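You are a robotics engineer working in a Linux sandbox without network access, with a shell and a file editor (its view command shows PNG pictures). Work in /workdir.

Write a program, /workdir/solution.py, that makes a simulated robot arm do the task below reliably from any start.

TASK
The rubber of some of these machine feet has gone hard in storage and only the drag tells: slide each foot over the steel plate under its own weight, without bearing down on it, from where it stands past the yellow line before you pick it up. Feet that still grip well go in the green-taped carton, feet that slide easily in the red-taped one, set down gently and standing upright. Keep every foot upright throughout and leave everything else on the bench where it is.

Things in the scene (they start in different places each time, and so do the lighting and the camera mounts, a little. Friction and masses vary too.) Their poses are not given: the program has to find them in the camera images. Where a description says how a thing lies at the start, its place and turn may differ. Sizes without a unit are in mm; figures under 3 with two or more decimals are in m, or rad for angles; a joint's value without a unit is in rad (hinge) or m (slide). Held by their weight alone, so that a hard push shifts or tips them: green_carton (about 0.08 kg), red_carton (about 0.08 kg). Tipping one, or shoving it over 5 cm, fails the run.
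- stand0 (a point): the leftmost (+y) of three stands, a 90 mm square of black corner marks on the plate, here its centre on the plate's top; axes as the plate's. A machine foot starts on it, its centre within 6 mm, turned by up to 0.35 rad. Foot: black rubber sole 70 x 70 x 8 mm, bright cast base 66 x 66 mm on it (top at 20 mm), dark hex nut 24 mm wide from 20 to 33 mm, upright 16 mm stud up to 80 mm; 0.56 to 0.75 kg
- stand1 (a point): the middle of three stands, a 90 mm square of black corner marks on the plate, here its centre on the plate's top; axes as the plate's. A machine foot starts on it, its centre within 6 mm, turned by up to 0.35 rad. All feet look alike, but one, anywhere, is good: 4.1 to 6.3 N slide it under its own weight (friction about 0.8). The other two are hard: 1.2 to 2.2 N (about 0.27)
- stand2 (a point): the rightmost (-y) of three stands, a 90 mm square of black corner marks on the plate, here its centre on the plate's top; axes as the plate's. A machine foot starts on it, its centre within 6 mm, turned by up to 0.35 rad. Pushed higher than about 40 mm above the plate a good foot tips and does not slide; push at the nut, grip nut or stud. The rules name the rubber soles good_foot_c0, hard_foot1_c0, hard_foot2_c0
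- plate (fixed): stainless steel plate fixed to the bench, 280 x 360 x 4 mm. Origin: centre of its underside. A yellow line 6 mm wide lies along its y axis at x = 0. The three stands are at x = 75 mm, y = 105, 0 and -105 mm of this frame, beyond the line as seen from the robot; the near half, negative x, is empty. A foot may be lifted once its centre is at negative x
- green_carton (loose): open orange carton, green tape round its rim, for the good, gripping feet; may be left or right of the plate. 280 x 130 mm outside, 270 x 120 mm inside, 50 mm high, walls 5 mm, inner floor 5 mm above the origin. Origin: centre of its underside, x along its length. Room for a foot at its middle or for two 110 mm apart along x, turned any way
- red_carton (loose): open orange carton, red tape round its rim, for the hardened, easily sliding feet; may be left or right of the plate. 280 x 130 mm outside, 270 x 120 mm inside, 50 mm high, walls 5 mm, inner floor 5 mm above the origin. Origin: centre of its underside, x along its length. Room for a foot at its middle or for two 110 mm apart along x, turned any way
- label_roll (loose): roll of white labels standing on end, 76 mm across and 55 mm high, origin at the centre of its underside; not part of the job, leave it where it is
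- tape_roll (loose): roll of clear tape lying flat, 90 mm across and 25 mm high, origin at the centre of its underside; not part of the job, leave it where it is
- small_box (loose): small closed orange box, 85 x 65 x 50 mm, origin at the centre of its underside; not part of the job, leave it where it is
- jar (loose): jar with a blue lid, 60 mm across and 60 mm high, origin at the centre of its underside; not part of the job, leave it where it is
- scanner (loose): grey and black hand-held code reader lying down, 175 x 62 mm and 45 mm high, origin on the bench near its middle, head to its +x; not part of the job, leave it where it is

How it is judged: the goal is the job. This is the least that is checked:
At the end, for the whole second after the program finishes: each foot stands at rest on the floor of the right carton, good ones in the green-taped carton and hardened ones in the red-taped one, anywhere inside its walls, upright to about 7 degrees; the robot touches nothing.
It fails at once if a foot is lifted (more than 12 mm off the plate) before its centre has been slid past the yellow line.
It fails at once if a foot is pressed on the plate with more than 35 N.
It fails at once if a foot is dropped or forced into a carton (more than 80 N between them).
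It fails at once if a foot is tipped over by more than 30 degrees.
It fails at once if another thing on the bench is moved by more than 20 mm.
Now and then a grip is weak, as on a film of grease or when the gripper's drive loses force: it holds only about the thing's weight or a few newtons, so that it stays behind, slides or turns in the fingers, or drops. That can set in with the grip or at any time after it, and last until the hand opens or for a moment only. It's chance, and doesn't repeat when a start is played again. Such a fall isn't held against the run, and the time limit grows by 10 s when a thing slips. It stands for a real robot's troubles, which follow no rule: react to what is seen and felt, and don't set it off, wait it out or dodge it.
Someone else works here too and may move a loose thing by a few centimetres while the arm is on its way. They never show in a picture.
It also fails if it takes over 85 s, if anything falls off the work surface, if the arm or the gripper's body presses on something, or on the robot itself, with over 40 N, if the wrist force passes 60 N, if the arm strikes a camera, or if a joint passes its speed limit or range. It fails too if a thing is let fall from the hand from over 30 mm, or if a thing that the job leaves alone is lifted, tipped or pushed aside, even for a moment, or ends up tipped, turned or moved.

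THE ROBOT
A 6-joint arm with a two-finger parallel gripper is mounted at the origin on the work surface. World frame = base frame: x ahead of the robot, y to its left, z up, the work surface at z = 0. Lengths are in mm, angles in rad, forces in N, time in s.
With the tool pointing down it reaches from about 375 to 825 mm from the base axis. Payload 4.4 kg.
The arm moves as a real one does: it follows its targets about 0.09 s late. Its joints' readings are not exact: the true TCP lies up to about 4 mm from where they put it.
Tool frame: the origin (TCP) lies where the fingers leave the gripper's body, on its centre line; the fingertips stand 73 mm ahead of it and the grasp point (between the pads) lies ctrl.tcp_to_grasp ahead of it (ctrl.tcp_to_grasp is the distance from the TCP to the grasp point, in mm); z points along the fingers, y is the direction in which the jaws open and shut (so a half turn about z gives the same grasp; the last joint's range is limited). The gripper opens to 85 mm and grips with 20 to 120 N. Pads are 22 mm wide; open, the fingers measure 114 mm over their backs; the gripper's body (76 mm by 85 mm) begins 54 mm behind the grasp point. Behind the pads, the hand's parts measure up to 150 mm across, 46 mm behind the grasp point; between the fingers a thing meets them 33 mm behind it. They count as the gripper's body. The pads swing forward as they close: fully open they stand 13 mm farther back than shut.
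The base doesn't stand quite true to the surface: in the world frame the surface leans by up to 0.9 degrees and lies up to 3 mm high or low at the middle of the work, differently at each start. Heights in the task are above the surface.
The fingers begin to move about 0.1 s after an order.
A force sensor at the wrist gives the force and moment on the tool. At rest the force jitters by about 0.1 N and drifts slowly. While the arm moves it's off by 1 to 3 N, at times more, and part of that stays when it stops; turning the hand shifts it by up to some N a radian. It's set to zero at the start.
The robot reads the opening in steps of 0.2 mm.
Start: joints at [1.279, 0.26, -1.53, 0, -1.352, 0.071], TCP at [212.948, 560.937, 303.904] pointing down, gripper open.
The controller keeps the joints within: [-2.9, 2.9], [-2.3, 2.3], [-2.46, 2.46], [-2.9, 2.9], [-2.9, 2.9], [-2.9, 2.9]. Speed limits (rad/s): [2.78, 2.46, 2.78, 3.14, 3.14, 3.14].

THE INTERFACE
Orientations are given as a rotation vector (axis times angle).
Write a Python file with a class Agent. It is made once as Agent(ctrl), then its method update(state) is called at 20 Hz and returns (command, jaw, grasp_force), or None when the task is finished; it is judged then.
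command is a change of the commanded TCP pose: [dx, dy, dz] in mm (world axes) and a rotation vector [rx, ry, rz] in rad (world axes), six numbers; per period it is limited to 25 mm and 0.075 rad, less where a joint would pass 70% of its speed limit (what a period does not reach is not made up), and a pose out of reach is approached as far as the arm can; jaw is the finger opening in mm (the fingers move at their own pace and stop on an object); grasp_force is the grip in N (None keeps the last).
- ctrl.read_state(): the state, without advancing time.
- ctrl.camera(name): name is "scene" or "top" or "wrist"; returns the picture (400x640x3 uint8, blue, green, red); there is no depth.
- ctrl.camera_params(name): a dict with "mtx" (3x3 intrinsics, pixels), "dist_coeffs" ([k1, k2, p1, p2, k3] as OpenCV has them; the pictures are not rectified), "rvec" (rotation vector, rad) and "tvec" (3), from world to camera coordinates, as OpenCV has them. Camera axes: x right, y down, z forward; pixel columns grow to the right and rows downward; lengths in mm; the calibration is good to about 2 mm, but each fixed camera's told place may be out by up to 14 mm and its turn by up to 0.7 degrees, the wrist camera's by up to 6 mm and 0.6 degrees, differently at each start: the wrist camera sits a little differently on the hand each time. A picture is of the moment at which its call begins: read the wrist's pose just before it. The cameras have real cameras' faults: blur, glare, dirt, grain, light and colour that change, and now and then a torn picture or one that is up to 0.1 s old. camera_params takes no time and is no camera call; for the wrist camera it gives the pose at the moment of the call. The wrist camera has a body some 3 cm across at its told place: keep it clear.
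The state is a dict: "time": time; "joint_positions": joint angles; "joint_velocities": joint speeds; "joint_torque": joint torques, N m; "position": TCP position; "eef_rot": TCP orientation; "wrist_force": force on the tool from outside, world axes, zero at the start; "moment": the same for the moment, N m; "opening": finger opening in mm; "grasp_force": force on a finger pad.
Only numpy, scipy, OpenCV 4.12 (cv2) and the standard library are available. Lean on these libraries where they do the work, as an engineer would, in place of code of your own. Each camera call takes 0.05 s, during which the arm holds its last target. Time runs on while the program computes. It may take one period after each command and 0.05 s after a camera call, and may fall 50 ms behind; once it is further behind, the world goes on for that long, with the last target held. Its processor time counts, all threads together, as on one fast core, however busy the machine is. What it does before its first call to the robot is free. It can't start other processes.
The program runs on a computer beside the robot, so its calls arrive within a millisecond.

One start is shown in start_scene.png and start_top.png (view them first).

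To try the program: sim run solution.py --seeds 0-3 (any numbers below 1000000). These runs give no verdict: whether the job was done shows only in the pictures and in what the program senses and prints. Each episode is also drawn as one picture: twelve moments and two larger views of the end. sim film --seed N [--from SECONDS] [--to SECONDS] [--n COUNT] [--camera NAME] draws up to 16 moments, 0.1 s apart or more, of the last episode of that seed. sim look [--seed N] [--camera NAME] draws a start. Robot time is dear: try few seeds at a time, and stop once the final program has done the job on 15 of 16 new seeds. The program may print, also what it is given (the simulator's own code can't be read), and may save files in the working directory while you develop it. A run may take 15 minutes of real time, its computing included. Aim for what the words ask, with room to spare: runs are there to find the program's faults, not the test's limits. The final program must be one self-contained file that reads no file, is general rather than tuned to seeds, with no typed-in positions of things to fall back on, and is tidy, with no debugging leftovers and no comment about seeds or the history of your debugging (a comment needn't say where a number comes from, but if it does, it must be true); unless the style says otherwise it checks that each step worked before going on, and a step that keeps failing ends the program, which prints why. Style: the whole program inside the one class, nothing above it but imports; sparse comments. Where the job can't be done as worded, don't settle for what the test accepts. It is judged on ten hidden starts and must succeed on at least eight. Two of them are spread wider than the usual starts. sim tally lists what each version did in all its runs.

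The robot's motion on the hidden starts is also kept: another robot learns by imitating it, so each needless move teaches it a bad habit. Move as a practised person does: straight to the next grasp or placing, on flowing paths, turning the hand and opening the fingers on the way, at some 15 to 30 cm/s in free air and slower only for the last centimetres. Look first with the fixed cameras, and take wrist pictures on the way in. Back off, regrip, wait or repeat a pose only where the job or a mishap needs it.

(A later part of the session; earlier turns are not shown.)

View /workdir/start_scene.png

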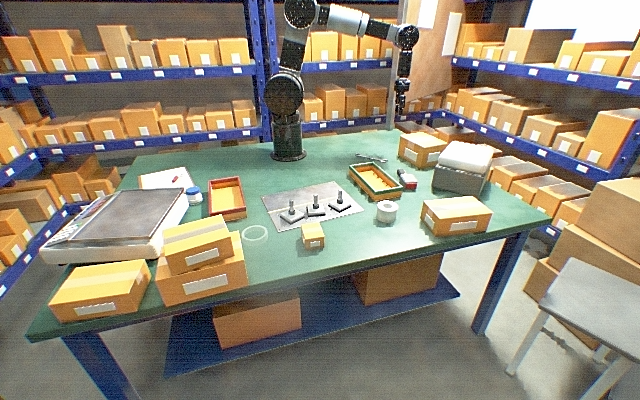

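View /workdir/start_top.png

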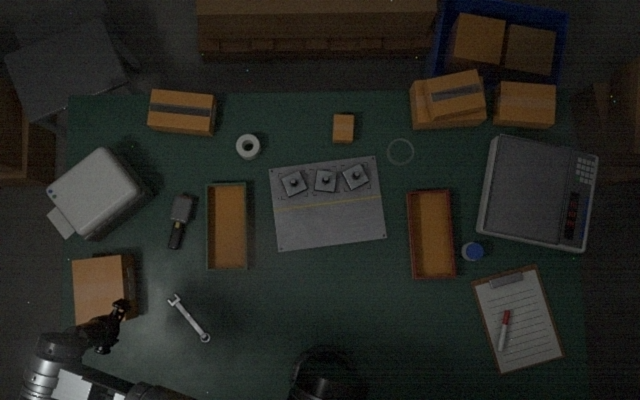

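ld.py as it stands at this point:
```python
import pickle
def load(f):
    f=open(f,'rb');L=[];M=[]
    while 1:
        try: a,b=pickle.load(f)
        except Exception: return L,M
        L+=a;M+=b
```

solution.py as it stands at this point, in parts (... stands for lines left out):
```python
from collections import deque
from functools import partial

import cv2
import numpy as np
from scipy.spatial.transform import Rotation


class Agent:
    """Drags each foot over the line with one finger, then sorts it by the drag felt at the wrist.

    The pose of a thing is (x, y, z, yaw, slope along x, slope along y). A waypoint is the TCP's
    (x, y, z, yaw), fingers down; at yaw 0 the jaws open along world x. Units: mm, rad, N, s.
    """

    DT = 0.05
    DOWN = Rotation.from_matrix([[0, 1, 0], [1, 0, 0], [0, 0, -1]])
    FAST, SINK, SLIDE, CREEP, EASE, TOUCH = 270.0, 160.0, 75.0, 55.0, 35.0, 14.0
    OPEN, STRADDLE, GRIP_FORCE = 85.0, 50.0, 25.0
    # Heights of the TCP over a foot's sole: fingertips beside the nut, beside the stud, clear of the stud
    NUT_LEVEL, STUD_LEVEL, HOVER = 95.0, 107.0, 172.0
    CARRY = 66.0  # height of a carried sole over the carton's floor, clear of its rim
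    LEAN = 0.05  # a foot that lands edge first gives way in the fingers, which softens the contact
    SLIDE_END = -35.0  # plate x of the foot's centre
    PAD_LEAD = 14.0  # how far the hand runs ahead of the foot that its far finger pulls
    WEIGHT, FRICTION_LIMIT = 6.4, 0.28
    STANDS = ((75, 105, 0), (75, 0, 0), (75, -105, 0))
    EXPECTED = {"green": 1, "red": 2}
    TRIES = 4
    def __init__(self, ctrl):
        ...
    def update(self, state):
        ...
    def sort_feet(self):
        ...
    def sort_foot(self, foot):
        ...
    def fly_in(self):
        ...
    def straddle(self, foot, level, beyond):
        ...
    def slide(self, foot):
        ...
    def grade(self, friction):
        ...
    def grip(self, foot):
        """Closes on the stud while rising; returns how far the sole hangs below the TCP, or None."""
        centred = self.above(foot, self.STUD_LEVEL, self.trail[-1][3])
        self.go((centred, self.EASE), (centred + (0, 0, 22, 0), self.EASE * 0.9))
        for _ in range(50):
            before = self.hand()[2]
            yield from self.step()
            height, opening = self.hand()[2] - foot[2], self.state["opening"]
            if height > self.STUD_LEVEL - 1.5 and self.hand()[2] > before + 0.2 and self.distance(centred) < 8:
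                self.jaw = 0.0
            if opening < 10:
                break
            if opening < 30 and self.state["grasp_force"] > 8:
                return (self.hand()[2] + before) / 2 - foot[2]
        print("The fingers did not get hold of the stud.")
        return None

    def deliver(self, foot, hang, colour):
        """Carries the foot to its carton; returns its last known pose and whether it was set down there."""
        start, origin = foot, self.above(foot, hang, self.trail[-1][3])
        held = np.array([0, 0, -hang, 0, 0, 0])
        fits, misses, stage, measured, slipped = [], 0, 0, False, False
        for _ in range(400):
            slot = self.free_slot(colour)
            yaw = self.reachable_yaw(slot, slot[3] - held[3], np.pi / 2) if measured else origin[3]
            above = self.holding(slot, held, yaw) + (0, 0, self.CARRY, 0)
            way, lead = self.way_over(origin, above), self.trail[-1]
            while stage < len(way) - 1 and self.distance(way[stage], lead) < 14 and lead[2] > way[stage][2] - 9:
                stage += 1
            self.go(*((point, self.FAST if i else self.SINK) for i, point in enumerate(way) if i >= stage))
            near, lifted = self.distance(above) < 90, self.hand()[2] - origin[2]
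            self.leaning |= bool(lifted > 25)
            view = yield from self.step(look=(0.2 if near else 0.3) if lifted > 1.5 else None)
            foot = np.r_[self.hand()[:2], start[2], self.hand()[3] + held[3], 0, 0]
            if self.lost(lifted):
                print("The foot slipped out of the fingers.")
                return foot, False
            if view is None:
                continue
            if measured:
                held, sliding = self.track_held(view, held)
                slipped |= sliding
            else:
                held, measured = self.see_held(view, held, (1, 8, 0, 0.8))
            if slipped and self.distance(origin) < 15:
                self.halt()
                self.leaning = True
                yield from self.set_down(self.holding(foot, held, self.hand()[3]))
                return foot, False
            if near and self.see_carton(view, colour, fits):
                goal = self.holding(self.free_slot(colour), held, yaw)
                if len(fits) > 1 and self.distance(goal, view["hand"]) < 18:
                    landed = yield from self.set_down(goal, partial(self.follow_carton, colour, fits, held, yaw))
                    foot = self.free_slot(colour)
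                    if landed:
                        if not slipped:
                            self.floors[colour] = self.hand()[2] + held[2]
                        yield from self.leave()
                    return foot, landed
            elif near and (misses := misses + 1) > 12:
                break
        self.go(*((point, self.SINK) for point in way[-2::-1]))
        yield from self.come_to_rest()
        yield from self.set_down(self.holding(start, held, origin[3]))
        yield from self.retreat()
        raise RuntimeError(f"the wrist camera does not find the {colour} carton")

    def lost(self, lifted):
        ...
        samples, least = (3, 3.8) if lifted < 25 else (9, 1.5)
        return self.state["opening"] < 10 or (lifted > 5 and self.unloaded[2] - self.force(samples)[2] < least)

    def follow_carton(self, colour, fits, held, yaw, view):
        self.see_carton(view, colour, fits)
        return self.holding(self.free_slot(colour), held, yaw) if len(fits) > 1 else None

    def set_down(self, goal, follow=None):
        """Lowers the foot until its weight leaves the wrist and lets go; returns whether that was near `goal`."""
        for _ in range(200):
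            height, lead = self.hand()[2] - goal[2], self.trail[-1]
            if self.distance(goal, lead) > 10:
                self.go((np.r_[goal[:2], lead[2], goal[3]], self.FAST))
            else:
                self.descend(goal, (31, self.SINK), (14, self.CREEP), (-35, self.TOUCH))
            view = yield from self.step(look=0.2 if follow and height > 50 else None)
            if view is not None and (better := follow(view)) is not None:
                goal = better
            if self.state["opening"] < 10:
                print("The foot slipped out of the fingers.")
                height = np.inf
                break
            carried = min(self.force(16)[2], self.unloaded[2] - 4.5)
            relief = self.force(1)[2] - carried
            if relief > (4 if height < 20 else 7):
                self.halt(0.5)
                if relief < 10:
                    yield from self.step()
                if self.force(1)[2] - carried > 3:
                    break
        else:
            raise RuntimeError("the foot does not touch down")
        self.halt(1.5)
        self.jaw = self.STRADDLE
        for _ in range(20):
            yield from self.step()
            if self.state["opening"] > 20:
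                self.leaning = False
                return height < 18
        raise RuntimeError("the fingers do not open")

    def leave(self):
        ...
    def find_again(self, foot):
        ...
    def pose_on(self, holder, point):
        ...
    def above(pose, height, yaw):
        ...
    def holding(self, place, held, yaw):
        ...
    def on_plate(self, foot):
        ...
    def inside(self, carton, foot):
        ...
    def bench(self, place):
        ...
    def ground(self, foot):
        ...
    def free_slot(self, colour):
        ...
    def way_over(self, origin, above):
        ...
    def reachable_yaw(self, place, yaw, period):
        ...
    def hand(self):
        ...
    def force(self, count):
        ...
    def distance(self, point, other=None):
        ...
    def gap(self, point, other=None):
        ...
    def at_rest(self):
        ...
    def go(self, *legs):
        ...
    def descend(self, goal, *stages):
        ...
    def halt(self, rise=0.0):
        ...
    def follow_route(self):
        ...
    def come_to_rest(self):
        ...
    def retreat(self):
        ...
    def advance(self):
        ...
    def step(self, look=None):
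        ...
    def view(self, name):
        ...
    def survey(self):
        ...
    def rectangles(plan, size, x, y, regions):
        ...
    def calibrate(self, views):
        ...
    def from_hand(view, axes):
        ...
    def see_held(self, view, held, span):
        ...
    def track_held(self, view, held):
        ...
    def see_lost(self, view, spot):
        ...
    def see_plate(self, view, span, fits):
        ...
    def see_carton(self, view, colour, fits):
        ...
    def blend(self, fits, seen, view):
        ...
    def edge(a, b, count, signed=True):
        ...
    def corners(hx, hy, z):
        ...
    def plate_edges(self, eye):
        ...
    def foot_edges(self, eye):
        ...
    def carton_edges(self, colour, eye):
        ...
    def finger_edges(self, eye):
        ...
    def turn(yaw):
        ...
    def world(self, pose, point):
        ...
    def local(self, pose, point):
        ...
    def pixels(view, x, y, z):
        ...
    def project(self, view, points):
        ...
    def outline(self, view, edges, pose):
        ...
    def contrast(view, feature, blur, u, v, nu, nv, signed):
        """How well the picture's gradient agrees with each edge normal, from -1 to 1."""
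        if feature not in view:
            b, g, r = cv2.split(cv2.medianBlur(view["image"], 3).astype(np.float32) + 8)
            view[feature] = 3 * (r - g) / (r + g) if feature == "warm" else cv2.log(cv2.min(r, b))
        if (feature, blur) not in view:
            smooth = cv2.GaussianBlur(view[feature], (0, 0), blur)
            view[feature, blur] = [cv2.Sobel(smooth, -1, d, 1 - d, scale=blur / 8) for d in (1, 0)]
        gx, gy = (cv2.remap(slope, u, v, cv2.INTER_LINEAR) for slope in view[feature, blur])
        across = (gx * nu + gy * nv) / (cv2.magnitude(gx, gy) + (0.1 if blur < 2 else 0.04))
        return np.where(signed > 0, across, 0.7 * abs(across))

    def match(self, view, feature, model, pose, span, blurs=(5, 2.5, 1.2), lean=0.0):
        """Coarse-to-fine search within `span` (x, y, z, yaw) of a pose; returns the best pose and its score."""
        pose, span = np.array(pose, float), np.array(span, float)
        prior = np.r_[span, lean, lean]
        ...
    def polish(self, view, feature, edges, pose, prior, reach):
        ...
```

```bash
cd /workdir && python3 - <<'E'
import sys,numpy as np,glob,os
from ld import load
np.set_printoptions(precision=1,suppress=True)
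for f in sorted(glob.glob('d/r*.pkl'),key=os.path.getmtime)[:-3]:
    L,M=load(f)
    g=[round(l[1]['grasp_force']) for l in L if l[0]=='deliver']
    k=[i for i,l in enumerate(L) if l[0]=='deliver' and (l[1]['grasp_force']<20)]
    print(f,len(L),[round(L[i][1]['time'],2) for i in k][:12])
    if len(k)>3:
        for l in L[k[-1]-14:k[-1]+3]: print('   ',l[0],round(l[1]['time'],2),l[1]['position'],l[1]['wrist_force'],round(l[1]['opening'],1),round(l[1]['grasp_force'],1))
E
```

```text
d/r13064.pkl 159 []
d/r13323.pkl 646 []
d/r13322.pkl 1328 []
d/r23544.pkl 567 []
d/r23550.pkl 559 []
d/r23547.pkl 742 []
d/r23546.pkl 578 []
d/r5110.pkl 535 []
d/r5113.pkl 520 []
d/r5114.pkl 533 []
d/r5116.pkl 556 []
d/r19407.pkl 169 []
d/r19409.pkl 343 []
d/r19411.pkl 340 []
d/r19408.pkl 556 []
d/r30111.pkl 511 []
d/r30108.pkl 545 []
d/r30105.pkl 556 []
d/r30110.pkl 542 []
```

```bash
cd /workdir && python3 - <<'E'
s=open('solution.py').read()
def rep(a,b):
    global s
    assert s.count(a)==1,a
    s=s.replace(a,b)
rep('''self.EASE * 0.9))
        for _ in range(50):''','''self.EASE * 0.9))
        feeble = []
        for _ in range(50):''')
rep('''                return (self.hand()[2] + before) / 2 - foot[2]
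''','''                return (self.hand()[2] + before) / 2 - foot[2]
            if opening < 20:
                feeble.append(height)
            if len(feeble) > 5:
                # Even a grip too weak to carry the foot may have raised it.
                self.halt()
                yield from self.set_down(self.above(foot, feeble[0], centred[3]))
                break
''')
rep("then sorts it by the drag felt at the wrist.","then sorts it by the drag that finger felt.")
rep('''    FAST, SINK, SLIDE, CREEP, EASE, TOUCH = 270.0, 160.0, 75.0, 55.0, 35.0, 14.0
''','''    FAST, SINK, SLIDE, CREEP, EASE, TOUCH = 270.0, 160.0, 75.0, 55.0, 35.0, 14.0  # speeds
''')
open('solution.py','w').write(s)
inj=open('inj.txt').read();base=s+open('dbg.txt').read()
open('i1.py','w').write(base+inj%"[('y',-1),('y',15),('down',25)]"+'''
B3=Agent
class Agent(B3):
    weak=True;hit=False
    def update(s,st):
        if s.weak and st['opening']<30: st=dict(st,grasp_force=st['grasp_force']*.1);s.hit=True
        elif s.hit: s.weak=False
        return super().update(st)
''')
E
sim run i1.py --seeds 17 | tee out.txt; python3 sm.py $(grep -o 'd/r[0-9]*.pkl' out.txt) 2>/dev/null | cut -c1-170
```

```text
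seed 17: stopped at 6.45 s: the program stopped with an error, or used up its computing time (6.45 s)
  peaks (forces smoothed over 0.04 s; joint_speed as a share of its limit): {'wrist_N': 5.91, 'joint_speed': 0.28}
  printed:
    Traceback (most recent call last):
      File "/workdir/i1.py", line 809, in update
        return super().update(st)
               ~~~~~~~~~~~~~~^^^^
      File "/workdir/i1.py", line 796, in update
        if t in('deliver','set_down') and s.k not in s.done and s.jaw==0:
                                          ^^^
    AttributeError: 'Agent' object has no attribute 'k'
    d/r22559.pkl
    Friction 0.12: to the red carton.
seed 17 drawn, picture: /workdir/pics/film_29_17.png
1 run
== d/r22559.pkl
fly_in     0.00 2.10s Fz[-0.5 0.8] Fxy 1.6 finger[52]
straddle   2.10 1.05s Fz[-0.5 1.6] Fxy 1.7 plate[35, 36, 38] foot[45, 45, 44, 40]
slide      3.15 2.05s Fz[-2.1 0.8] Fxy 2.9 pad 0.71 fz -0.7 base [ 0.3  0.1 -0.1] npress 0/23 tilt [0.2 0.9]
grip       5.20 1.25s Fz[-7.3 0.8] Fxy 1.1
set_down   6.45 0.05s Fz[-5.5 -5.5] Fxy 0.2 floor err nan [] []
```

```bash
cd /workdir && sed -i 's/    n=0;done=()/    n=0;done=(0,);k=0/' i1.py && sim run i1.py --seeds 17 | tee out.txt; python3 sm.py $(grep -o 'd/r[0-9]*.pkl' out.txt) 2>/dev/null | cut -c1-170
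```

```text
seed 17: ran (33.2 s)
  peaks (forces smoothed over 0.04 s; joint_speed as a share of its limit): {'wrist_N': 58.39, 'joint_speed': 0.28}
  printed:
    d/r23720.pkl
    Friction 0.12: to the red carton.
    The fingers did not get hold of the stud.
    Friction 0.17: to the red carton.
    INJECT ('y', 15) 21.95 4 79
    Friction 0.46: to the green carton.
    INJECT ('down', 25) 30.9 1 19
    Done: all three feet are sorted.
    mount [-3.1  1.   2.5]
seed 17 drawn, picture: /workdir/pics/film_30_17.png
1 run
== d/r23720.pkl
fly_in     0.00 2.10s Fz[-0.5 0.8] Fxy 1.6 finger[52]
straddle   2.10 1.05s Fz[-0.5 1.6] Fxy 1.7 plate[35, 36, 38] foot[45, 45, 44, 40]
slide      3.15 2.05s Fz[-2.1 0.8] Fxy 2.9 pad 0.71 fz -0.7 base [ 0.3  0.1 -0.1] npress 0/23 tilt [0.2 0.9]
grip       5.20 1.25s Fz[-7.3 0.8] Fxy 1.1
set_down   6.45 1.40s Fz[-6.3 62.5] Fxy 6.0 floor err nan [] []
follow_route 7.85 0.35s Fz[-0.7 2.0] Fxy 1.9
come_to_rest 8.20 0.70s Fz[-1.7 1.3] Fxy 1.3
find_again 8.90 0.05s Fz[-0.1 -0.1] Fxy 0.4
straddle   8.95 1.00s Fz[-0.6 1.0] Fxy 1.0 plate[35, 36] foot[49, 47, 49, 47, 46, 44]
come_to_rest 9.95 0.40s Fz[-0.8 0.3] Fxy 1.0
grip       10.35 0.60s Fz[-0.2 0.3] Fxy 0.6
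deliver    10.95 1.60s Fz[-7.3 -4.0] Fxy 3.3 hang0 116.5 vis [-0.8 -0.6 -0.8 -1.  -1.2 -0.8] foot[34, 35, 36, 35, 37, 38] carton[38, 32]
set_down   12.55 1.70s Fz[-6.5 14.9] Fxy 3.2 floor err 3.0 [2.6 2.6 2.6 2.6 2.6] [('red',)] foot[37] carton[46, 45, 37]
follow_route 14.25 0.30s Fz[-1.0 0.7] Fxy 0.6
straddle   14.55 2.40s Fz[-1.4 1.5] Fxy 1.9 plate[26, 32, 36] foot[47, 48, 52, 45]
slide      16.95 2.10s Fz[-1.4 0.5] Fxy 1.9 pad 0.96 fz -0.8 base [-0.1  0.3  0.2] npress 0/23 tilt [0.2 0.9]
grip       19.05 1.00s Fz[-1.2 0.8] Fxy 1.4
deliver    20.05 2.00s Fz[-9.0 -5.5] Fxy 3.2 hang0 111.9 vis [-0.8 -0.7 -0.8 -0.7 -0.7 -0.8 -0.6] foot[40, 42, 44, 43, 42, 43, 43] carton[22]
set_down   22.05 0.20s Fz[-6.4 0.5] Fxy 1.6 floor err 70.8 [3.2 3.2] [('red',)] foot[43] carton[36]
follow_route 22.25 0.10s Fz[0.2 0.4] Fxy 0.8
come_to_rest 22.35 0.70s Fz[-0.3 0.8] Fxy 0.9
find_again 23.05 0.05s Fz[0.1 0.1] Fxy 0.3
straddle   23.10 2.75s Fz[-1.3 2.1] Fxy 2.0 plate[29, 40] foot[54, 52, 40, 43, 45, 44] carton[46]
slide      25.85 2.05s Fz[-2.5 0.9] Fxy 2.5 pad 2.01 fz -1.9 base [0.1 0.4 0.1] npress 0/24 tilt [0.2 0.9]
grip       27.90 1.00s Fz[-2.4 0.3] Fxy 2.7
deliver    28.90 1.35s Fz[-7.3 -3.9] Fxy 3.2 hang0 111.8 vis [-0.7 -0.3 -0.5 -0.6 -0.8] foot[35, 36, 38, 36, 30] carton[32, 29]
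set_down   30.25 0.90s Fz[-7.6 0.4] Fxy 1.7 floor err 11.7 [-1.5 -1.5 -1.5 -1.5 -1.5] [('green',)] foot[35] carton[43, 48, 45]
follow_route 31.15 0.30s Fz[-0.7 0.4] Fxy 0.9
come_to_rest 31.45 0.45s Fz[-1.3 1.3] Fxy 1.1
sort_feet  31.90 0.05s Fz[0.4 0.4] Fxy 0.3
```

```bash
cd /workdir && python3 an.py d/r23720.pkl 6.0 8.1 | cut -c1-120; python3 an.py d/r19407.pkl 7.6 9.5 | cut -c1-120 | tail -8
```

```text
grip      6.00 [-35.3  111.   110.4   -0.05] e[-0.3  1.1 -4.5] F[0.6 0.2 0.4] o44.2 g0.0
grip      6.05 [-35.6  110.5  110.9   -0.05] e[-0.6  0.6 -5.6] F[0.4 0.6 0.5] o36.7 g0.0
grip      6.10 [-36.3  109.9  111.2   -0.05] e[-1.3  0.1 -6.9] F[-0.2  0.3 -0.3] o29.3 g0.0
grip      6.15 [-36.8  109.6  112.    -0.05] e[-1.8 -0.2 -7.6] F[ 0.9  0.2 -0. ] o21.7 g0.0
grip      6.20 [-37.2  109.4  113.4   -0.05] e[-2.2 -0.4 -7.8] F[-1.1  0.3 -7.3] o15.2 g2.8
grip      6.25 [-37.2  109.4  115.5   -0.05] e[-2.2 -0.4 -7.3] F[-0.4 -0.3 -6.3] o15.2 g2.8
grip      6.30 [-36.8  109.6  117.9   -0.05] e[-1.8 -0.2 -6.5] F[-0.3 -0.1 -6.2] o15.2 g2.8
grip      6.35 [-36.2  109.8  120.6   -0.05] e[-1.2 -0.  -5.4] F[ 0.2  0.2 -5.7] o15.2 g2.8
grip      6.40 [-35.6  110.   123.2   -0.05] e[-0.6  0.2 -4.2] F[ 0.  -0.5 -5.8] o15.2 g2.8
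set_down  6.45 [-35.   110.2  125.6   -0.05] e[-0.  0.  0.] F[ 0.1 -0.2 -5.5] o15.2 g2.8
set_down  6.50 [-34.6  110.4  127.6   -0.05] e[0.4 0.1 2.1] F[-0.7 -0.3 -5.5] o15.2 g2.8
set_down  6.55 [-34.   110.6  128.7   -0.05] e[1.1 0.4 3.3] F[ 0.3  0.5 -5.3] o15.2 g2.8
set_down  6.60 [-33.9  110.7  128.8   -0.05] e[1.1 0.4 3.7] F[-0.8 -0.1 -6.3] o15.2 g2.8
set_down  6.65 [-33.9  110.7  128.8   -0.05] e[1.1 0.4 4.1] F[-0.2  0.  -6.1] o15.2 g2.8
set_down  6.70 [-33.9  110.7  128.8   -0.05] e[1.1 0.4 4.7] F[-0.3 -0.1 -6. ] o15.2 g2.8
set_down  6.75 [-34.   110.6  128.7   -0.05] e[1.1 0.4 5.2] F[-0.3  0.  -5.8] o15.2 g2.8
set_down  6.80 [-34.2  110.6  128.2   -0.05] e[0.9 0.3 5.4] F[-0.3  0.1 -5.7] o15.2 g2.8
set_down  6.85 [-34.5  110.4  127.5   -0.05] e[0.5 0.2 5.4] F[-0.3  0.  -5.7] o15.2 g2.8
set_down  6.90 [-34.7  110.4  126.5   -0.05] e[0.3 0.1 5.1] F[-0.6 -0.1 -6.1] o15.2 g2.8
set_down  6.95 [-34.3  110.5  125.3   -0.05] e[0.7 0.3 4.6] F[ 0.5  0.1 -6.2] o15.2 g2.8
set_down  7.00 [-34.1  110.6  124.1   -0.05] e[0.9 0.3 4.1] F[-0.   0.  -6.1] o15.2 g2.8
set_down  7.05 [-34.1  110.6  123.    -0.05] e[1.  0.4 3.7] F[-0.1  0.1 -6.2] o15.2 g2.8
set_down  7.10 [-33.9  110.7  122.1   -0.05] e[1.1 0.4 3.5] F[-0.3  0.1 -6.1] o15.2 g2.8
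set_down  7.15 [-33.7  110.7  121.3   -0.05] e[1.3 0.5 3.4] F[-0.4  0.3 -5.9] o15.2 g2.8
set_down  7.20 [-33.5  110.8  120.7   -0.05] e[1.6 0.6 3.5] F[-0.5 -0.1 -5.9] o15.2 g2.8
set_down  7.25 [-33.2  111.   120.2   -0.05] e[1.9 0.7 3.7] F[-0.3 -0.  -5.7] o15.2 g2.8
set_down  7.30 [-32.9  111.1  119.8   -0.05] e[2.2 0.8 4. ] F[-0.1  0.3 -5.9] o15.2 g2.8
set_down  7.35 [-32.6  111.2  119.4   -0.05] e[2.5 0.9 4.3] F[ 0.1  0.3 -5.6] o15.2 g2.8
set_down  7.40 [-32.6  111.2  118.8   -0.05] e[2.5 0.9 4.4] F[ 0.1  0.4 -5.5] o15.2 g2.8
set_down  7.45 [-33.   111.   117.8   -0.05] e[2.1 0.8 4.1] F[ 0.1  0.3 -5.6] o15.2 g2.8
set_down  7.50 [-33.6  110.8  116.7   -0.05] e[1.5 0.6 3.7] F[ 0.   0.5 -5.8] o15.2 g2.8
set_down  7.55 [-34.1  110.6  115.5   -0.05] e[0.9 0.4 3.2] F[-0.3  0.4 -6. ] o15.2 g2.8
set_down  7.60 [-34.6  110.4  114.5   -0.05] e[0.5 0.3 2.9] F[-0.3 -0.1 -5.9] o15.2 g2.8
set_down  7.65 [-34.8  110.3  113.5   -0.05] e[0.2 0.2 2.6] F[-0.2  0.3 -5.5] o15.2 g2.8
set_down  7.70 [-34.7  110.3  112.9   -0.05] e[ 0.   0.  -1.5] F[-5.9 -0.7 40. ] o15.2 g3.2
set_down  7.75 [-34.7  110.3  112.7   -0.05] e[ 0.  -0.  -1.7] F[-1.9  1.5 62.5] o15.2 g3.4
set_down  7.80 [-34.7  110.3  112.7   -0.05] e[ 0.  -0.  -1.7] F[-1.8  1.5 62.5] o15.2 g3.4
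follow_route 7.85 [-34.9  110.3  112.5   -0.05] e[ 0.   0.  -0.3] F[1.7 0.9 2. ] o21.1 g0.0
follow_route 7.90 [-35.   110.2  112.5   -0.05] e[-0.1 -0.  -1.5] F[0.1 0.1 0.6] o28.5 g0.0
follow_route 7.95 [-35.   110.2  112.4   -0.05] e[-0.1 -0.  -4.5] F[-0.2  0.2  0.2] o36.0 g0.0
follow_route 8.00 [-35.   110.2  112.4   -0.05] e[-0.1 -0.  -9.9] F[-0.3 -0.   0.3] o43.4 g0.0
follow_route 8.05 [-35.1  110.2  112.6   -0.05] e[ -0.2  -0.1 -17.8] F[1.  0.4 0.1] o49.4 g0.0
follow_route 8.10 [-37.1  109.4  113.9   -0.05] e[ -2.2  -0.8 -27.1] F[ 0.5  0.1 -0.6] o49.9 g0.0
     >> 9.10 carton_edges ('red',) [ 528.52 -350.21  -17.28    0.01    0.      0.  ] s=0.35 cpu=37
set_down  9.20 [ -71.8  -299.4   177.2     0.27] e[ 3.6  0.8 25.4] F[-0.2 -0.7 -4.7] o15.2 g27.2
set_down  9.25 [ -72.6  -300.1   170.9     0.27] e[ 3.5  0.3 26.8] F[-0.4 -0.8 -5.1] o15.2 g27.2
set_down  9.30 [ -72.8  -300.8   163.1     0.27] e[ 4.5 -0.2 33.9] F[ 0.1  0.1 -4.6] o15.2 g27.2
     >> 9.30 carton_edges ('red',) [ 531.68 -348.39   -1.76    0.01    0.      0.  ] s=0.39 cpu=39
set_down  9.40 [ -75.9  -300.5   144.2     0.27] e[ 2.1  0.5 21.3] F[-0.1  0.8 -6.9] o15.2 g27.1
set_down  9.45 [ -77.4  -300.2   135.4     0.27] e[ 0.9  1.  17.9] F[ 0.   0.6 -6. ] o15.2 g27.1
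set_down  9.50 [ -78.2  -300.3   127.1     0.27] e[ 0.3  1.  14. ] F[ 1.3 -0.3 -7.5] o15.2 g27.1
```

```bash
cd /workdir && python3 - <<'E'
s=open('solution.py').read()
def rep(a,b):
    global s
    assert s.count(a)==1,a
    s=s.replace(a,b)
rep('''    def set_down(self, goal, follow=None):
        """Lowers the foot until its weight leaves the wrist and lets go; returns whether that was near `goal`."""
''','''    def put_back(self, goal):
        """Lets go just short of `goal`: the plate is too stiff to land on with a firm grip."""
        self.halt()
        self.leaning = True
        yield from self.set_down(goal, release_at=4.0)

    def set_down(self, goal, follow=None, release_at=-np.inf):
        """Lowers the foot until its weight leaves the wrist and lets go; returns whether that was near `goal`."""
''')
rep('''                height = np.inf
                break
''','''                height = np.inf
                break
            if self.hand()[2] - goal[2] < release_at:
                break
''')
rep('''                self.halt()
                yield from self.set_down(self.above(foot, feeble[0], centred[3]))
''','''                yield from self.put_back(self.above(foot, feeble[0], centred[3]))
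''')
rep('''                self.halt()
                self.leaning = True
                yield from self.set_down(self.holding(foot, held, self.hand()[3]))
''','''                yield from self.put_back(self.holding(foot, held, self.hand()[3]))
''')
rep("yield from self.set_down(self.holding(start, held, origin[3]))","yield from self.put_back(self.holding(start, held, origin[3]))")
open('solution.py','w').write(s)
inj=open('inj.txt').read().replace("n=0;done=()","n=0;done=(0,);k=0");base=s+open('dbg.txt').read()
open('i1.py','w').write(base+inj%"[('y',-1),('y',-1),('y',-1)]"+'''
B3=Agent
class Agent(B3):
    weak=True;hit=False;fake=True
    def update(s,st):
        if s.weak and st['opening']<30: st=dict(st,grasp_force=st['grasp_force']*.1);s.hit=True
        elif s.hit: s.weak=False
        return super().update(st)
    def track_held(s,v,h):
        h,f=super().track_held(v,h)
        if s.k==1 and s.fake: s.fake=False;print('FAKE SLIDE');return h,True
        return h,f
''')
E
sim run i1.py --seeds 18 | tee out.txt; python3 sm.py $(grep -o 'd/r[0-9]*.pkl' out.txt) 2>/dev/null | cut -c1-170
```

```text
seed 18: ran (43.85 s)
  peaks (forces smoothed over 0.04 s; joint_speed as a share of its limit): {'wrist_N': 16.65, 'joint_speed': 0.31}; upsets: ['red_carton was moved 35 mm at 1.6 s']
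  printed:
    d/r26574.pkl
    Friction 0.12: to the red carton.
    The fingers did not get hold of the stud.
    Friction 0.13: to the red carton.
    FAKE SLIDE
    Friction 0.38: to the green carton.
    Done: all three feet are sorted.
    mount [ 3.8 -1.   3.1]
seed 18 drawn, picture: /workdir/pics/film_31_18.png
1 run
== d/r26574.pkl
fly_in     0.00 2.30s Fz[-1.0 1.5] Fxy 2.0 finger[34]
straddle   2.30 1.05s Fz[-0.1 1.4] Fxy 1.8 plate[33, 39, 41] foot[37, 36, 32, 32]
slide      3.35 2.10s Fz[-1.1 0.5] Fxy 1.6 pad 0.67 fz -0.7 base [ 0.2 -0.2 -0.2] npress 0/23 tilt [-0.   0.7]
grip       5.45 1.25s Fz[-7.4 0.3] Fxy 2.5
set_down   6.70 1.20s Fz[-6.1 -5.2] Fxy 1.2 floor err nan [] []
follow_route 7.90 0.35s Fz[-1.8 0.3] Fxy 1.0
come_to_rest 8.25 0.75s Fz[-1.0 1.4] Fxy 1.6
find_again 9.00 0.05s Fz[-0.1 -0.1] Fxy 0.6
straddle   9.05 2.00s Fz[-1.1 1.6] Fxy 1.2 plate[33, 31, 30, 30, 30, 31, 31] foot[20, 19, 23, 23, 25, 23, 18, 17, 24, 24, 21]
come_to_rest 11.05 0.40s Fz[-1.0 0.2] Fxy 0.9
grip       11.45 0.65s Fz[-0.6 0.2] Fxy 0.5
deliver    12.10 2.30s Fz[-7.4 -4.8] Fxy 6.6 hang0 117.9 vis [-0.8 -0.8 -0.8 -0.8 -0.8 -0.8 -1.4 -1.3 -1.4] foot[15, 12, 15, 17, 20, 22, 22, 23, 23] carton[12, 15, 24, 21
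set_down   14.40 1.70s Fz[-8.2 18.5] Fxy 3.4 floor err 2.8 [1.4 1.5 1.5 1.5 1.5] [('red',)] foot[23] carton[17, 14, 16]
follow_route 16.10 0.30s Fz[-1.3 0.4] Fxy 0.7
straddle   16.40 2.55s Fz[-1.4 1.5] Fxy 1.9 plate[30, 35] foot[31, 43, 44, 42]
slide      18.95 2.10s Fz[-1.6 0.2] Fxy 1.6 pad 0.76 fz -0.8 base [ 0.4 -0.4 -0.2] npress 0/24 tilt [0.2 0.6]
grip       21.05 1.00s Fz[-1.6 0.3] Fxy 1.2
deliver    22.05 0.40s Fz[-6.8 -6.1] Fxy 1.1 hang0 112.1 vis [-0.8] foot[29]
set_down   22.45 1.60s Fz[-6.7 -2.6] Fxy 2.7 floor err nan [] [] foot[30]
follow_route 24.05 0.35s Fz[-1.7 0.3] Fxy 0.8
come_to_rest 24.40 0.70s Fz[-1.0 2.1] Fxy 1.3
find_again 25.10 0.05s Fz[-0.2 -0.2] Fxy 0.4
straddle   25.15 1.00s Fz[-0.6 1.0] Fxy 1.5 plate[29, 29] foot[32, 31, 32, 27, 35, 37]
come_to_rest 26.15 0.40s Fz[-0.4 -0.0] Fxy 0.7
grip       26.55 0.65s Fz[-0.4 0.1] Fxy 0.6
deliver    27.20 2.25s Fz[-7.2 -4.4] Fxy 6.2 hang0 117.8 vis [-0.7 -0.7 -2.3 -1.7 -2.3 -2.1 -2.  -1.8] foot[28, 30, 22, 22, 15, 26, 29, 30] carton[20, 18]
set_down   29.45 2.20s Fz[-7.0 9.8] Fxy 2.8 floor err 0.8 [1.9 1.9 1.9 1.9 1.9] [('red',)] foot[31] carton[28, 29, 26]
follow_route 31.65 0.30s Fz[-0.5 0.5] Fxy 0.9
straddle   31.95 3.00s Fz[-1.7 1.9] Fxy 1.7 plate[17, 38, 45] foot[24, 33, 34, 33, 31]
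slide      34.95 2.10s Fz[-3.0 0.4] Fxy 3.8 pad 1.86 fz -1.7 base [ 0.1 -0.5 -0.2] npress 0/25 tilt [0.4 0.3]
grip       37.05 1.00s Fz[-2.3 0.4] Fxy 2.5
deliver    38.05 1.70s Fz[-7.9 -4.3] Fxy 3.1 hang0 111.9 vis [-0.8 -0.8 -0.8 -1.  -1.3 -1.2] foot[17, 17, 22, 23, 20, 15] carton[30]
set_down   39.75 2.05s Fz[-7.1 16.5] Fxy 4.7 floor err 1.5 [-0.3 -0.3 -0.4 -0.3 -0.3] [('green',)] foot[15] carton[25, 30, 25, 25]
follow_route 41.80 0.30s Fz[-1.1 0.6] Fxy 0.9
come_to_rest 42.10 0.45s Fz[-1.4 1.4] Fxy 0.9
sort_feet  42.55 0.05s Fz[0.1 0.1] Fxy 0.1
```

```bash
cd /workdir && python3 an.py d/r26574.pkl 9.5 15.2 0 | cut -c1-120
```

View /workdir/a.png

```text
     >> 9.65 foot_edges () [428.    92.62   4.92  -0.04   0.     0.  ] s=0.25 cpu=11
     >> 9.65 plate_edges () [450.37 -22.48   4.24  -0.11   0.04   0.4 ] s=0.30 cpu=11
     >> 9.85 foot_edges () [428.04  92.63   4.91  -0.04   0.     0.  ] s=0.23 cpu=7
     >> 9.85 plate_edges () [450.5  -22.47   4.31  -0.11   0.23   0.36] s=0.30 cpu=15
     >> 10.05 foot_edges () [428.01  92.58   4.87  -0.05   0.     0.  ] s=0.18 cpu=11
     >> 10.05 plate_edges () [450.35 -22.43   4.16  -0.11   0.08   0.33] s=0.30 cpu=11
     >> 10.25 foot_edges () [427.95  92.53   4.84  -0.04   0.     0.  ] s=0.17 cpu=7
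     >> 10.25 plate_edges () [450.26 -22.46   3.96  -0.11   0.17   0.44] s=0.31 cpu=12
     >> 10.45 foot_edges () [427.91  92.63   4.83  -0.04   0.     0.  ] s=0.24 cpu=7
     >> 10.45 plate_edges () [450.41 -22.4    4.33  -0.11   0.03   0.27] s=0.31 cpu=13
     >> 10.65 foot_edges () [427.9   92.72   4.83  -0.04   0.     0.  ] s=0.24 cpu=15
     >> 10.85 foot_edges () [428.13  92.73   4.83  -0.04   0.     0.  ] s=0.21 cpu=14
     >> 12.20 foot_edges () [   0.2    -0.42 -117.07    0.08    0.      0.  ] s=0.15 cpu=11
     >> 12.50 foot_edges () [  -0.71    9.72 -117.07    0.09    0.      0.  ] s=0.12 cpu=10
     >> 12.80 foot_edges () [   1.39   -5.5  -117.07    0.13    0.      0.  ] s=0.15 cpu=11
     >> 13.10 foot_edges () [  -0.64    9.46 -117.07    0.08    0.      0.  ] s=0.17 cpu=7
     >> 13.40 foot_edges () [   0.07   -0.71 -117.07    0.08    0.      0.  ] s=0.20 cpu=11
     >> 13.60 carton_edges ('red',) [546.79 388.24   1.43   0.07   0.     0.  ] s=0.12 cpu=27
     >> 13.60 foot_edges () [   0.04   -0.66 -117.07    0.08    0.      0.  ] s=0.22 cpu=11
     >> 13.80 carton_edges ('red',) [537.78 399.99   1.43   0.06   0.     0.  ] s=0.15 cpu=27
     >> 13.80 foot_edges () [   0.04   -0.66 -116.5     0.08    0.      0.  ] s=0.22 cpu=11
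     >> 14.00 carton_edges ('red',) [531.21 387.83   1.43   0.09   0.     0.  ] s=0.24 cpu=27
     >> 14.00 foot_edges () [   0.04   -0.66 -116.64    0.08    0.      0.  ] s=0.23 cpu=7
     >> 14.20 carton_edges ('red',) [533.14 388.15   1.5    0.08   0.     0.  ] s=0.21 cpu=31
     >> 14.20 foot_edges () [   0.04   -0.66 -116.53    0.08    0.      0.  ] s=0.23 cpu=11
     >> 14.40 carton_edges ('red',) [540.4  393.35   1.5    0.08   0.     0.  ] s=0.17 cpu=39
     >> 14.40 foot_edges () [   0.04   -0.66 -116.55    0.08    0.      0.  ] s=0.23 cpu=11
     >> 14.60 carton_edges ('red',) [536.45 388.54   1.5    0.07   0.     0.  ] s=0.14 cpu=35
     >> 14.80 carton_edges ('red',) [538.92 387.65   1.5    0.07   0.     0.  ] s=0.16 cpu=28
```

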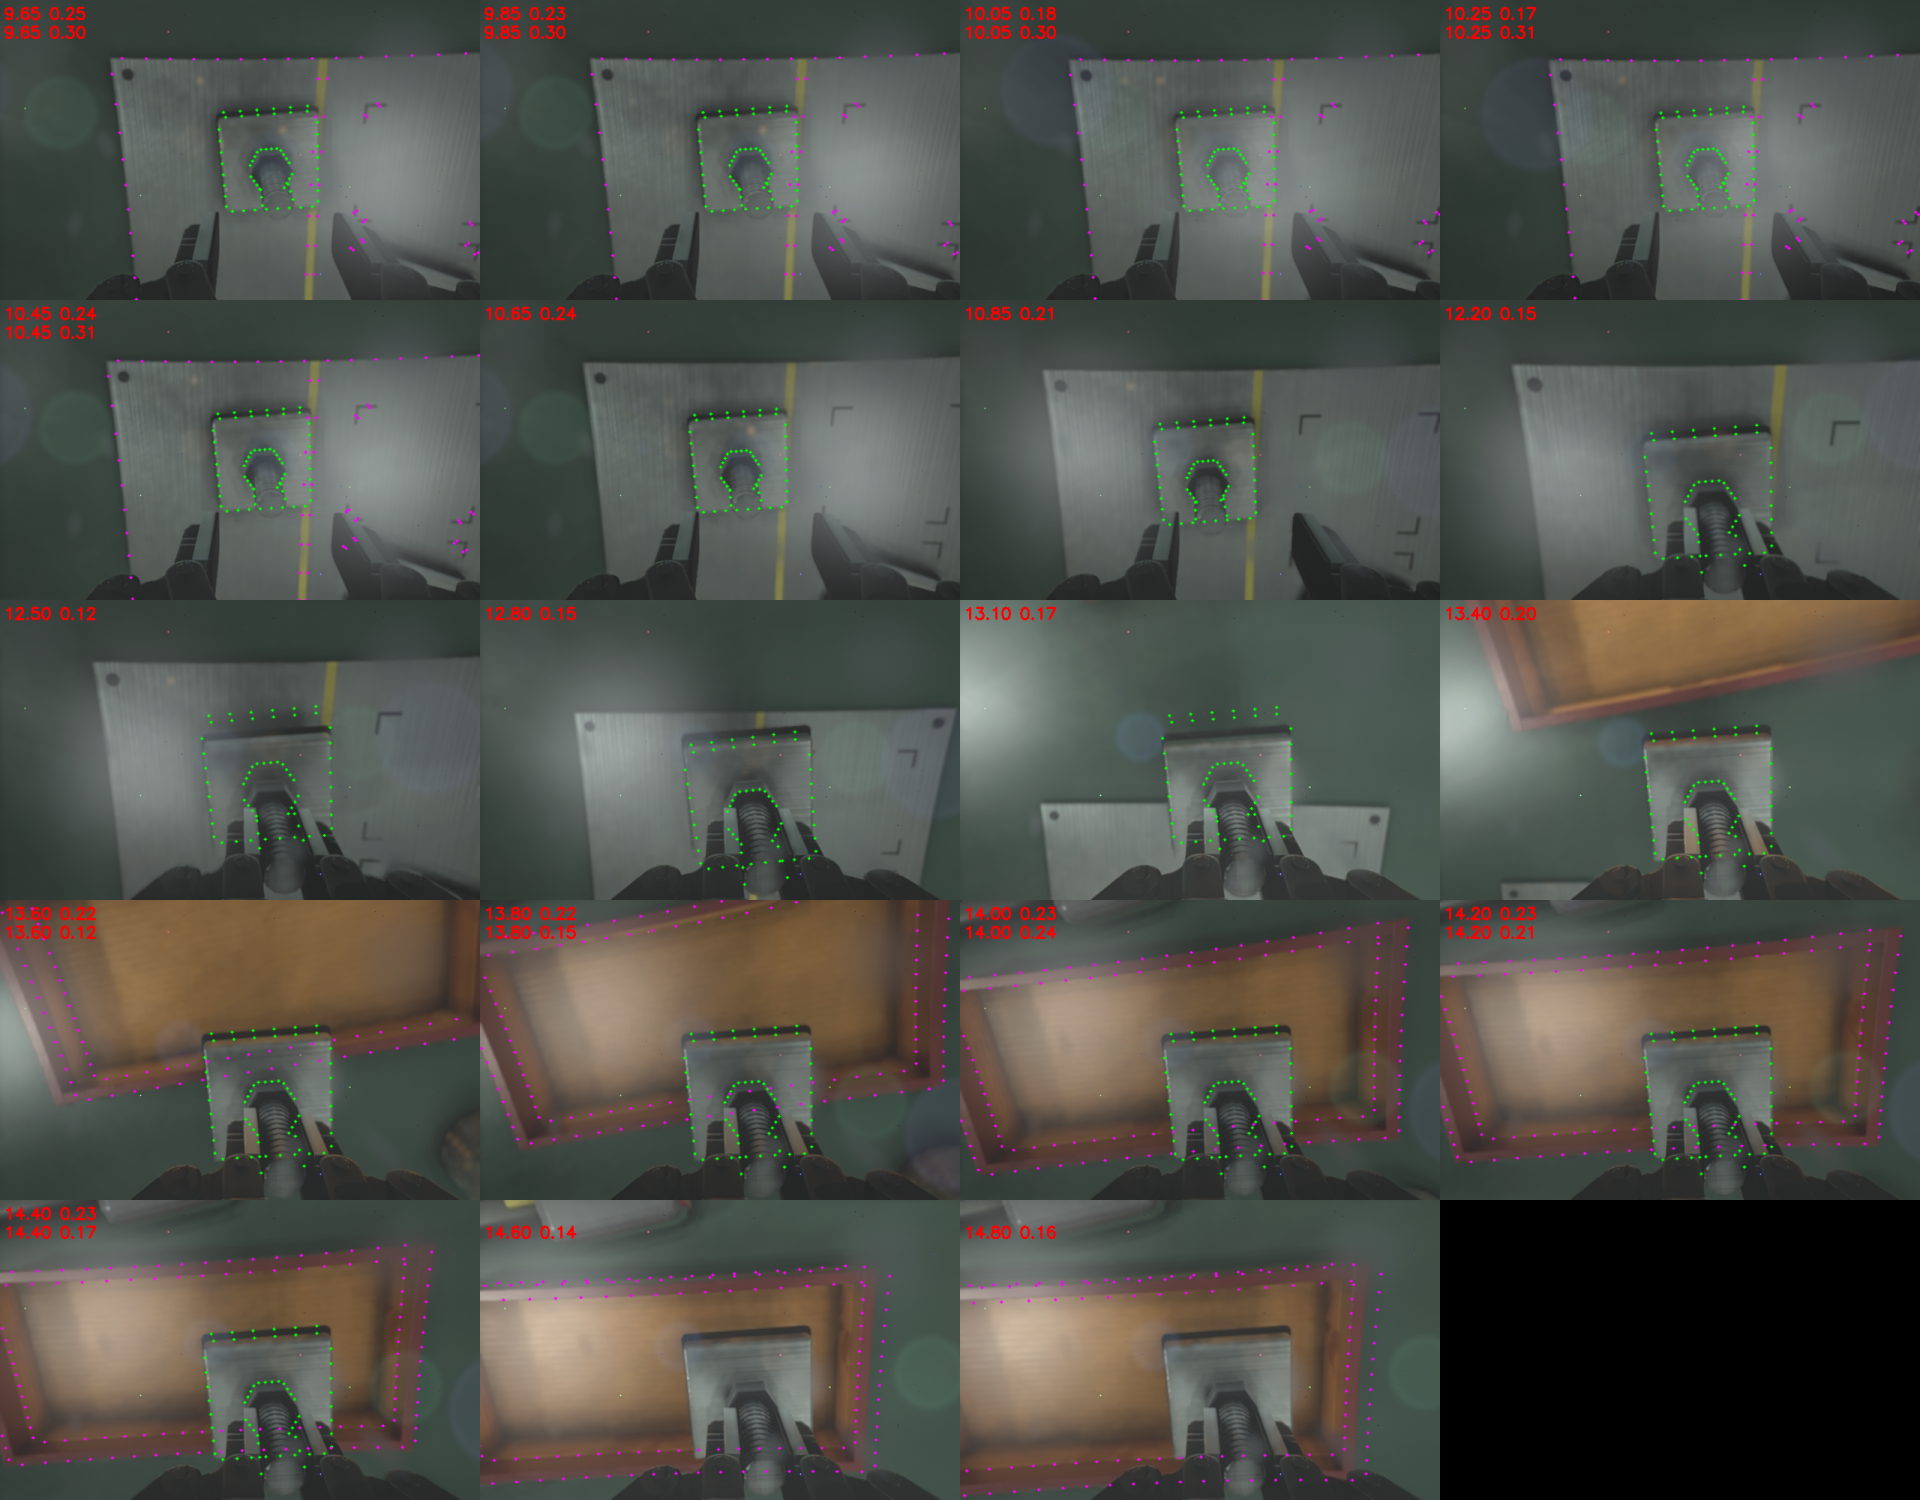

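```bash
cd /workdir && cat > t10.py <<'E'
import glob,numpy as np,os,cv2
from ld import load
from solution import Agent
np.set_printoptions(precision=3,suppress=True,linewidth=220)
A=Agent.__new__(Agent)
fs=sorted(glob.glob('d/r*.pkl'),key=os.path.getmtime)[-19:]
for f in fs:
    L,M=load(f);o={}
    for m in M:
        k={'foot_edges':'foot' if m['span'][0]>5 else 'held','plate_edges':'plate','carton_edges':'carton'}.get(m['name'])
        if not k or k=='plate':continue
        b,g,r=cv2.split(cv2.medianBlur(m['view']['image'],3).astype(np.float32)+8)
        F=3*(r-g)/(r+g) if k=='carton' else cv2.log(cv2.min(r,b))
        s=cv2.GaussianBlur(F,(0,0),1.2);G=cv2.magnitude(*[cv2.Sobel(s,-1,d,1-d,scale=1.2/8) for d in(1,0)])
        o.setdefault(k,[]).append([m['score'],*np.percentile(G[::3,::3],(50,90,97))])
    print(f,*[(k,np.median(v,0)) for k,v in o.items()])
E
python3 t10.py | sed 's/array//g'
```

```text
d/r23546.pkl ('foot', ([0.419, 0.005, 0.059, 0.138])) ('held', ([0.346, 0.005, 0.068, 0.156])) ('carton', ([0.358, 0.003, 0.036, 0.097]))
d/r5110.pkl ('foot', ([0.416, 0.006, 0.073, 0.175])) ('held', ([0.347, 0.007, 0.073, 0.194])) ('carton', ([0.391, 0.004, 0.037, 0.098]))
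d/r5113.pkl ('foot', ([0.401, 0.005, 0.049, 0.127])) ('held', ([0.312, 0.005, 0.051, 0.127])) ('carton', ([0.401, 0.003, 0.027, 0.099]))
d/r5114.pkl ('foot', ([0.426, 0.006, 0.058, 0.148])) ('held', ([0.328, 0.006, 0.055, 0.143])) ('carton', ([0.321, 0.004, 0.031, 0.079]))
d/r5116.pkl ('foot', ([0.369, 0.009, 0.052, 0.119])) ('held', ([0.229, 0.009, 0.051, 0.112])) ('carton', ([0.288, 0.01 , 0.039, 0.082]))
d/r19407.pkl ('foot', ([0.408, 0.007, 0.065, 0.174])) ('held', ([0.43 , 0.007, 0.075, 0.184])) ('carton', ([0.36 , 0.005, 0.039, 0.106]))
d/r19409.pkl ('foot', ([0.444, 0.007, 0.064, 0.156])) ('held', ([0.346, 0.006, 0.054, 0.14 ])) ('carton', ([0.33 , 0.003, 0.026, 0.078]))
d/r19411.pkl ('foot', ([0.471, 0.005, 0.058, 0.142])) ('held', ([0.376, 0.006, 0.072, 0.158])) ('carton', ([0.351, 0.003, 0.033, 0.093]))
d/r19408.pkl ('foot', ([0.414, 0.004, 0.042, 0.099])) ('held', ([0.27 , 0.004, 0.031, 0.083])) ('carton', ([0.3  , 0.004, 0.024, 0.069]))
d/r30111.pkl ('foot', ([0.454, 0.006, 0.059, 0.147])) ('held', ([0.396, 0.005, 0.064, 0.159])) ('carton', ([0.369, 0.003, 0.03 , 0.094]))
d/r30108.pkl ('foot', ([0.384, 0.007, 0.065, 0.156])) ('held', ([0.301, 0.007, 0.074, 0.179])) ('carton', ([0.331, 0.005, 0.044, 0.096]))
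d/r30105.pkl ('foot', ([0.461, 0.005, 0.056, 0.133])) ('held', ([0.367, 0.005, 0.067, 0.158])) ('carton', ([0.311, 0.003, 0.037, 0.094]))
d/r30110.pkl ('foot', ([0.473, 0.008, 0.065, 0.167])) ('held', ([0.41 , 0.008, 0.071, 0.176])) ('carton', ([0.332, 0.004, 0.037, 0.096]))
d/r11827.pkl ('foot', ([0.102, 0.008, 0.052, 0.138])) ('held', ([0.39 , 0.007, 0.066, 0.146])) ('carton', ([0.489, 0.004, 0.034, 0.09 ]))
d/r13668.pkl ('foot', ([0.282, 0.007, 0.057, 0.144])) ('held', ([0.305, 0.007, 0.053, 0.141])) ('carton', ([0.372, 0.004, 0.036, 0.096]))
d/r18121.pkl ('foot', ([0.158, 0.008, 0.043, 0.126])) ('held', ([0.336, 0.008, 0.05 , 0.13 ])) ('carton', ([0.394, 0.004, 0.028, 0.079]))
d/r22559.pkl ('foot', ([0.445, 0.006, 0.056, 0.128]))
d/r23720.pkl ('foot', ([0.457, 0.006, 0.051, 0.129])) ('held', ([0.371, 0.006, 0.05 , 0.132])) ('carton', ([0.382, 0.003, 0.034, 0.095]))
d/r26574.pkl ('foot', ([0.313, 0.005, 0.026, 0.07 ])) ('held', ([0.22 , 0.005, 0.023, 0.069])) ('carton', ([0.236, 0.003, 0.022, 0.057]))
```

```bash
cd /workdir && python3 - <<'E'
s=open('solution.py').read()
a=s.index("        if (feature, blur) not in view:");b=s.index("        return np.where(signed")
s=s[:a]+'''        if (feature, blur) not in view:
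            smooth = cv2.GaussianBlur(view[feature], (0, 0), blur)
            slopes = [cv2.Sobel(smooth, -1, d, 1 - d, scale=blur / 8) for d in (1, 0)]
            # In a hazy picture all edges are faint, so fainter ones count.
            strong = np.percentile(np.hypot(slopes[0][::6, ::6], slopes[1][::6, ::6]), 97)
            clarity = np.clip(strong / (0.095 if feature == "warm" else 0.15), 0.35, 1)
            view[feature, blur] = slopes, float(clarity) * (0.1 if blur < 2 else 0.04)
        slopes, faint = view[feature, blur]
        gx, gy = (cv2.remap(slope, u, v, cv2.INTER_LINEAR) for slope in slopes)
        across = (gx * nu + gy * nv) / (cv2.magnitude(gx, gy) + faint)
'''+s[b:]
open('cand.py','w').write(s)
E
cat > t11.py <<'E'
import glob,numpy as np,os,cv2,functools
from ld import load
import solution,cand
np.set_printoptions(precision=2,suppress=True,linewidth=220)
fs=sorted(glob.glob('d/r*.pkl'),key=os.path.getmtime)
fs=[f for f in fs if any(k in f for k in('5116','19408','30111','30108','13668','26574','23720'))]
for f in fs:
    L,M=load(f);print(f)
    for mod in(solution,cand):
        A=mod.Agent.__new__(mod.Agent);o={}
        for m in M:
            k={'foot_edges':'foot' if m['span'][0]>5 else 'held','plate_edges':'plate','carton_edges':'carton'}.get(m['name'])
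            if not k or m['span'][0]==70:continue
            v=dict(m['view']);model=functools.partial(getattr(A,m['name']),*m['args']);fe='warm' if k=='carton' else 'bright';bl=(5,4,2.5,1.2) if k=='carton' else (5,2.5,1.2)
            g=m['guess'].copy()
            if k=='carton': g[2]=m['pose'][2]
            p,s=A.match(v,fe,model,g,m['span'],bl)
            d={'foot':(-105,0,0),'held':(0,0,-45),'plate':(0,0,0),'carton':(0,110,0)}[k]
            g=g+(*d,0,0,0)
            if k=='plate': g[:2]+=m['span'][0]+20
            n=A.match(v,fe,model,g,m['span'],bl)[1]
            o.setdefault(k,[]).append((s,n,np.linalg.norm(p[:2]-m['pose'][:2])))
        print('  ',' | '.join('%s true %s null %s moved %d/%d'%(k,np.percentile(np.array(v)[:,0],(0,10,50)),np.percentile(np.array(v)[:,1],(50,100)),(np.array(v)[:,2]>3).sum(),len(v)) for k,v in sorted(o.items())))
E
python3 t11.py
```

```text
d/r5116.pkl
   carton true [0.21 0.22 0.29] null [0.28 0.34] moved 2/13 | foot true [0.32 0.34 0.37] null [0.12 0.15] moved 0/12 | held true [0.13 0.16 0.23] null [0.1  0.21] moved 0/26 | plate true [0.28 0.28 0.36] null [0.07 0.14] moved 0/7
   carton true [0.24 0.25 0.31] null [0.29 0.36] moved 2/13 | foot true [0.35 0.37 0.41] null [0.13 0.16] moved 0/12 | held true [0.17 0.21 0.26] null [0.12 0.24] moved 0/26 | plate true [0.31 0.32 0.4 ] null [0.07 0.16] moved 0/7
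d/r19408.pkl
   carton true [0.21 0.22 0.29] null [0.22 0.41] moved 3/13 | foot true [0.32 0.33 0.41] null [0.11 0.15] moved 0/12 | held true [0.23 0.24 0.27] null [0.06 0.22] moved 0/22 | plate true [0.26 0.29 0.37] null [0.06 0.16] moved 0/7
   carton true [0.25 0.26 0.3 ] null [0.26 0.41] moved 3/13 | foot true [0.41 0.43 0.48] null [0.14 0.18] moved 0/12 | held true [0.32 0.32 0.37] null [0.09 0.31] moved 0/22 | plate true [0.33 0.36 0.44] null [0.07 0.19] moved 0/7
d/r30111.pkl
   carton true [0.31 0.32 0.37] null [0.38 0.46] moved 0/13 | foot true [0.3  0.33 0.45] null [0.11 0.16] moved 0/12 | held true [0.36 0.37 0.4 ] null [0.1  0.33] moved 0/22 | plate true [0.28 0.3  0.42] null [0.08 0.29] moved 0/8
   carton true [0.31 0.32 0.38] null [0.38 0.46] moved 0/13 | foot true [0.32 0.33 0.46] null [0.11 0.16] moved 0/12 | held true [0.37 0.38 0.4 ] null [0.1  0.33] moved 0/22 | plate true [0.29 0.3  0.43] null [0.08 0.3 ] moved 0/8
d/r30108.pkl
   carton true [0.22 0.28 0.33] null [0.33 0.46] moved 0/14 | foot true [0.33 0.35 0.38] null [0.12 0.16] moved 0/12 | held true [0.24 0.25 0.3 ] null [0.14 0.29] moved 0/25 | plate true [0.18 0.28 0.43] null [0.1  0.42] moved 0/8
   carton true [0.24 0.3  0.34] null [0.33 0.46] moved 1/14 | foot true [0.35 0.35 0.38] null [0.12 0.16] moved 0/12 | held true [0.24 0.25 0.3 ] null [0.14 0.29] moved 0/25 | plate true [0.18 0.29 0.43] null [0.1  0.42] moved 0/8
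d/r13668.pkl
   carton true [0.21 0.27 0.37] null [0.36 0.52] moved 0/18 | foot true [0.16 0.22 0.3 ] null [0.11 0.19] moved 0/17 | held true [0.09 0.24 0.3 ] null [0.09 0.28] moved 0/24 | plate true [0.19 0.25 0.35] null [0.06 0.16] moved 0/8
   carton true [0.21 0.28 0.37] null [0.36 0.53] moved 0/18 | foot true [0.19 0.22 0.32] null [0.13 0.2 ] moved 0/17 | held true [0.09 0.24 0.32] null [0.09 0.29] moved 0/24 | plate true [0.22 0.27 0.37] null [0.06 0.17] moved 0/8
d/r23720.pkl
   carton true [0.22 0.29 0.38] null [0.38 0.46] moved 0/13 | foot true [0.4  0.42 0.45] null [0.12 0.17] moved 0/16 | held true [0.3  0.35 0.37] null [0.15 0.31] moved 0/21 | plate true [0.25 0.27 0.35] null [0.08 0.12] moved 0/10
   carton true [0.22 0.29 0.43] null [0.38 0.46] moved 0/13 | foot true [0.42 0.46 0.49] null [0.13 0.18] moved 0/16 | held true [0.3  0.37 0.39] null [0.15 0.34] moved 0/21 | plate true [0.28 0.31 0.38] null [0.09 0.14] moved 0/10
d/r26574.pkl
   carton true [0.12 0.15 0.24] null [0.21 0.33] moved 0/17 | foot true [0.17 0.22 0.32] null [0.1  0.12] moved 0/26 | held true [0.12 0.15 0.22] null [0.14 0.24] moved 0/28 | plate true [0.17 0.29 0.31] null [0.05 0.09] moved 0/17
   carton true [0.17 0.2  0.28] null [0.29 0.41] moved 0/17 | foot true [0.28 0.33 0.41] null [0.13 0.17] moved 0/26 | held true [0.2  0.24 0.32] null [0.2  0.34] moved 0/28 | plate true [0.25 0.41 0.43] null [0.08 0.12] moved 0/17
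```

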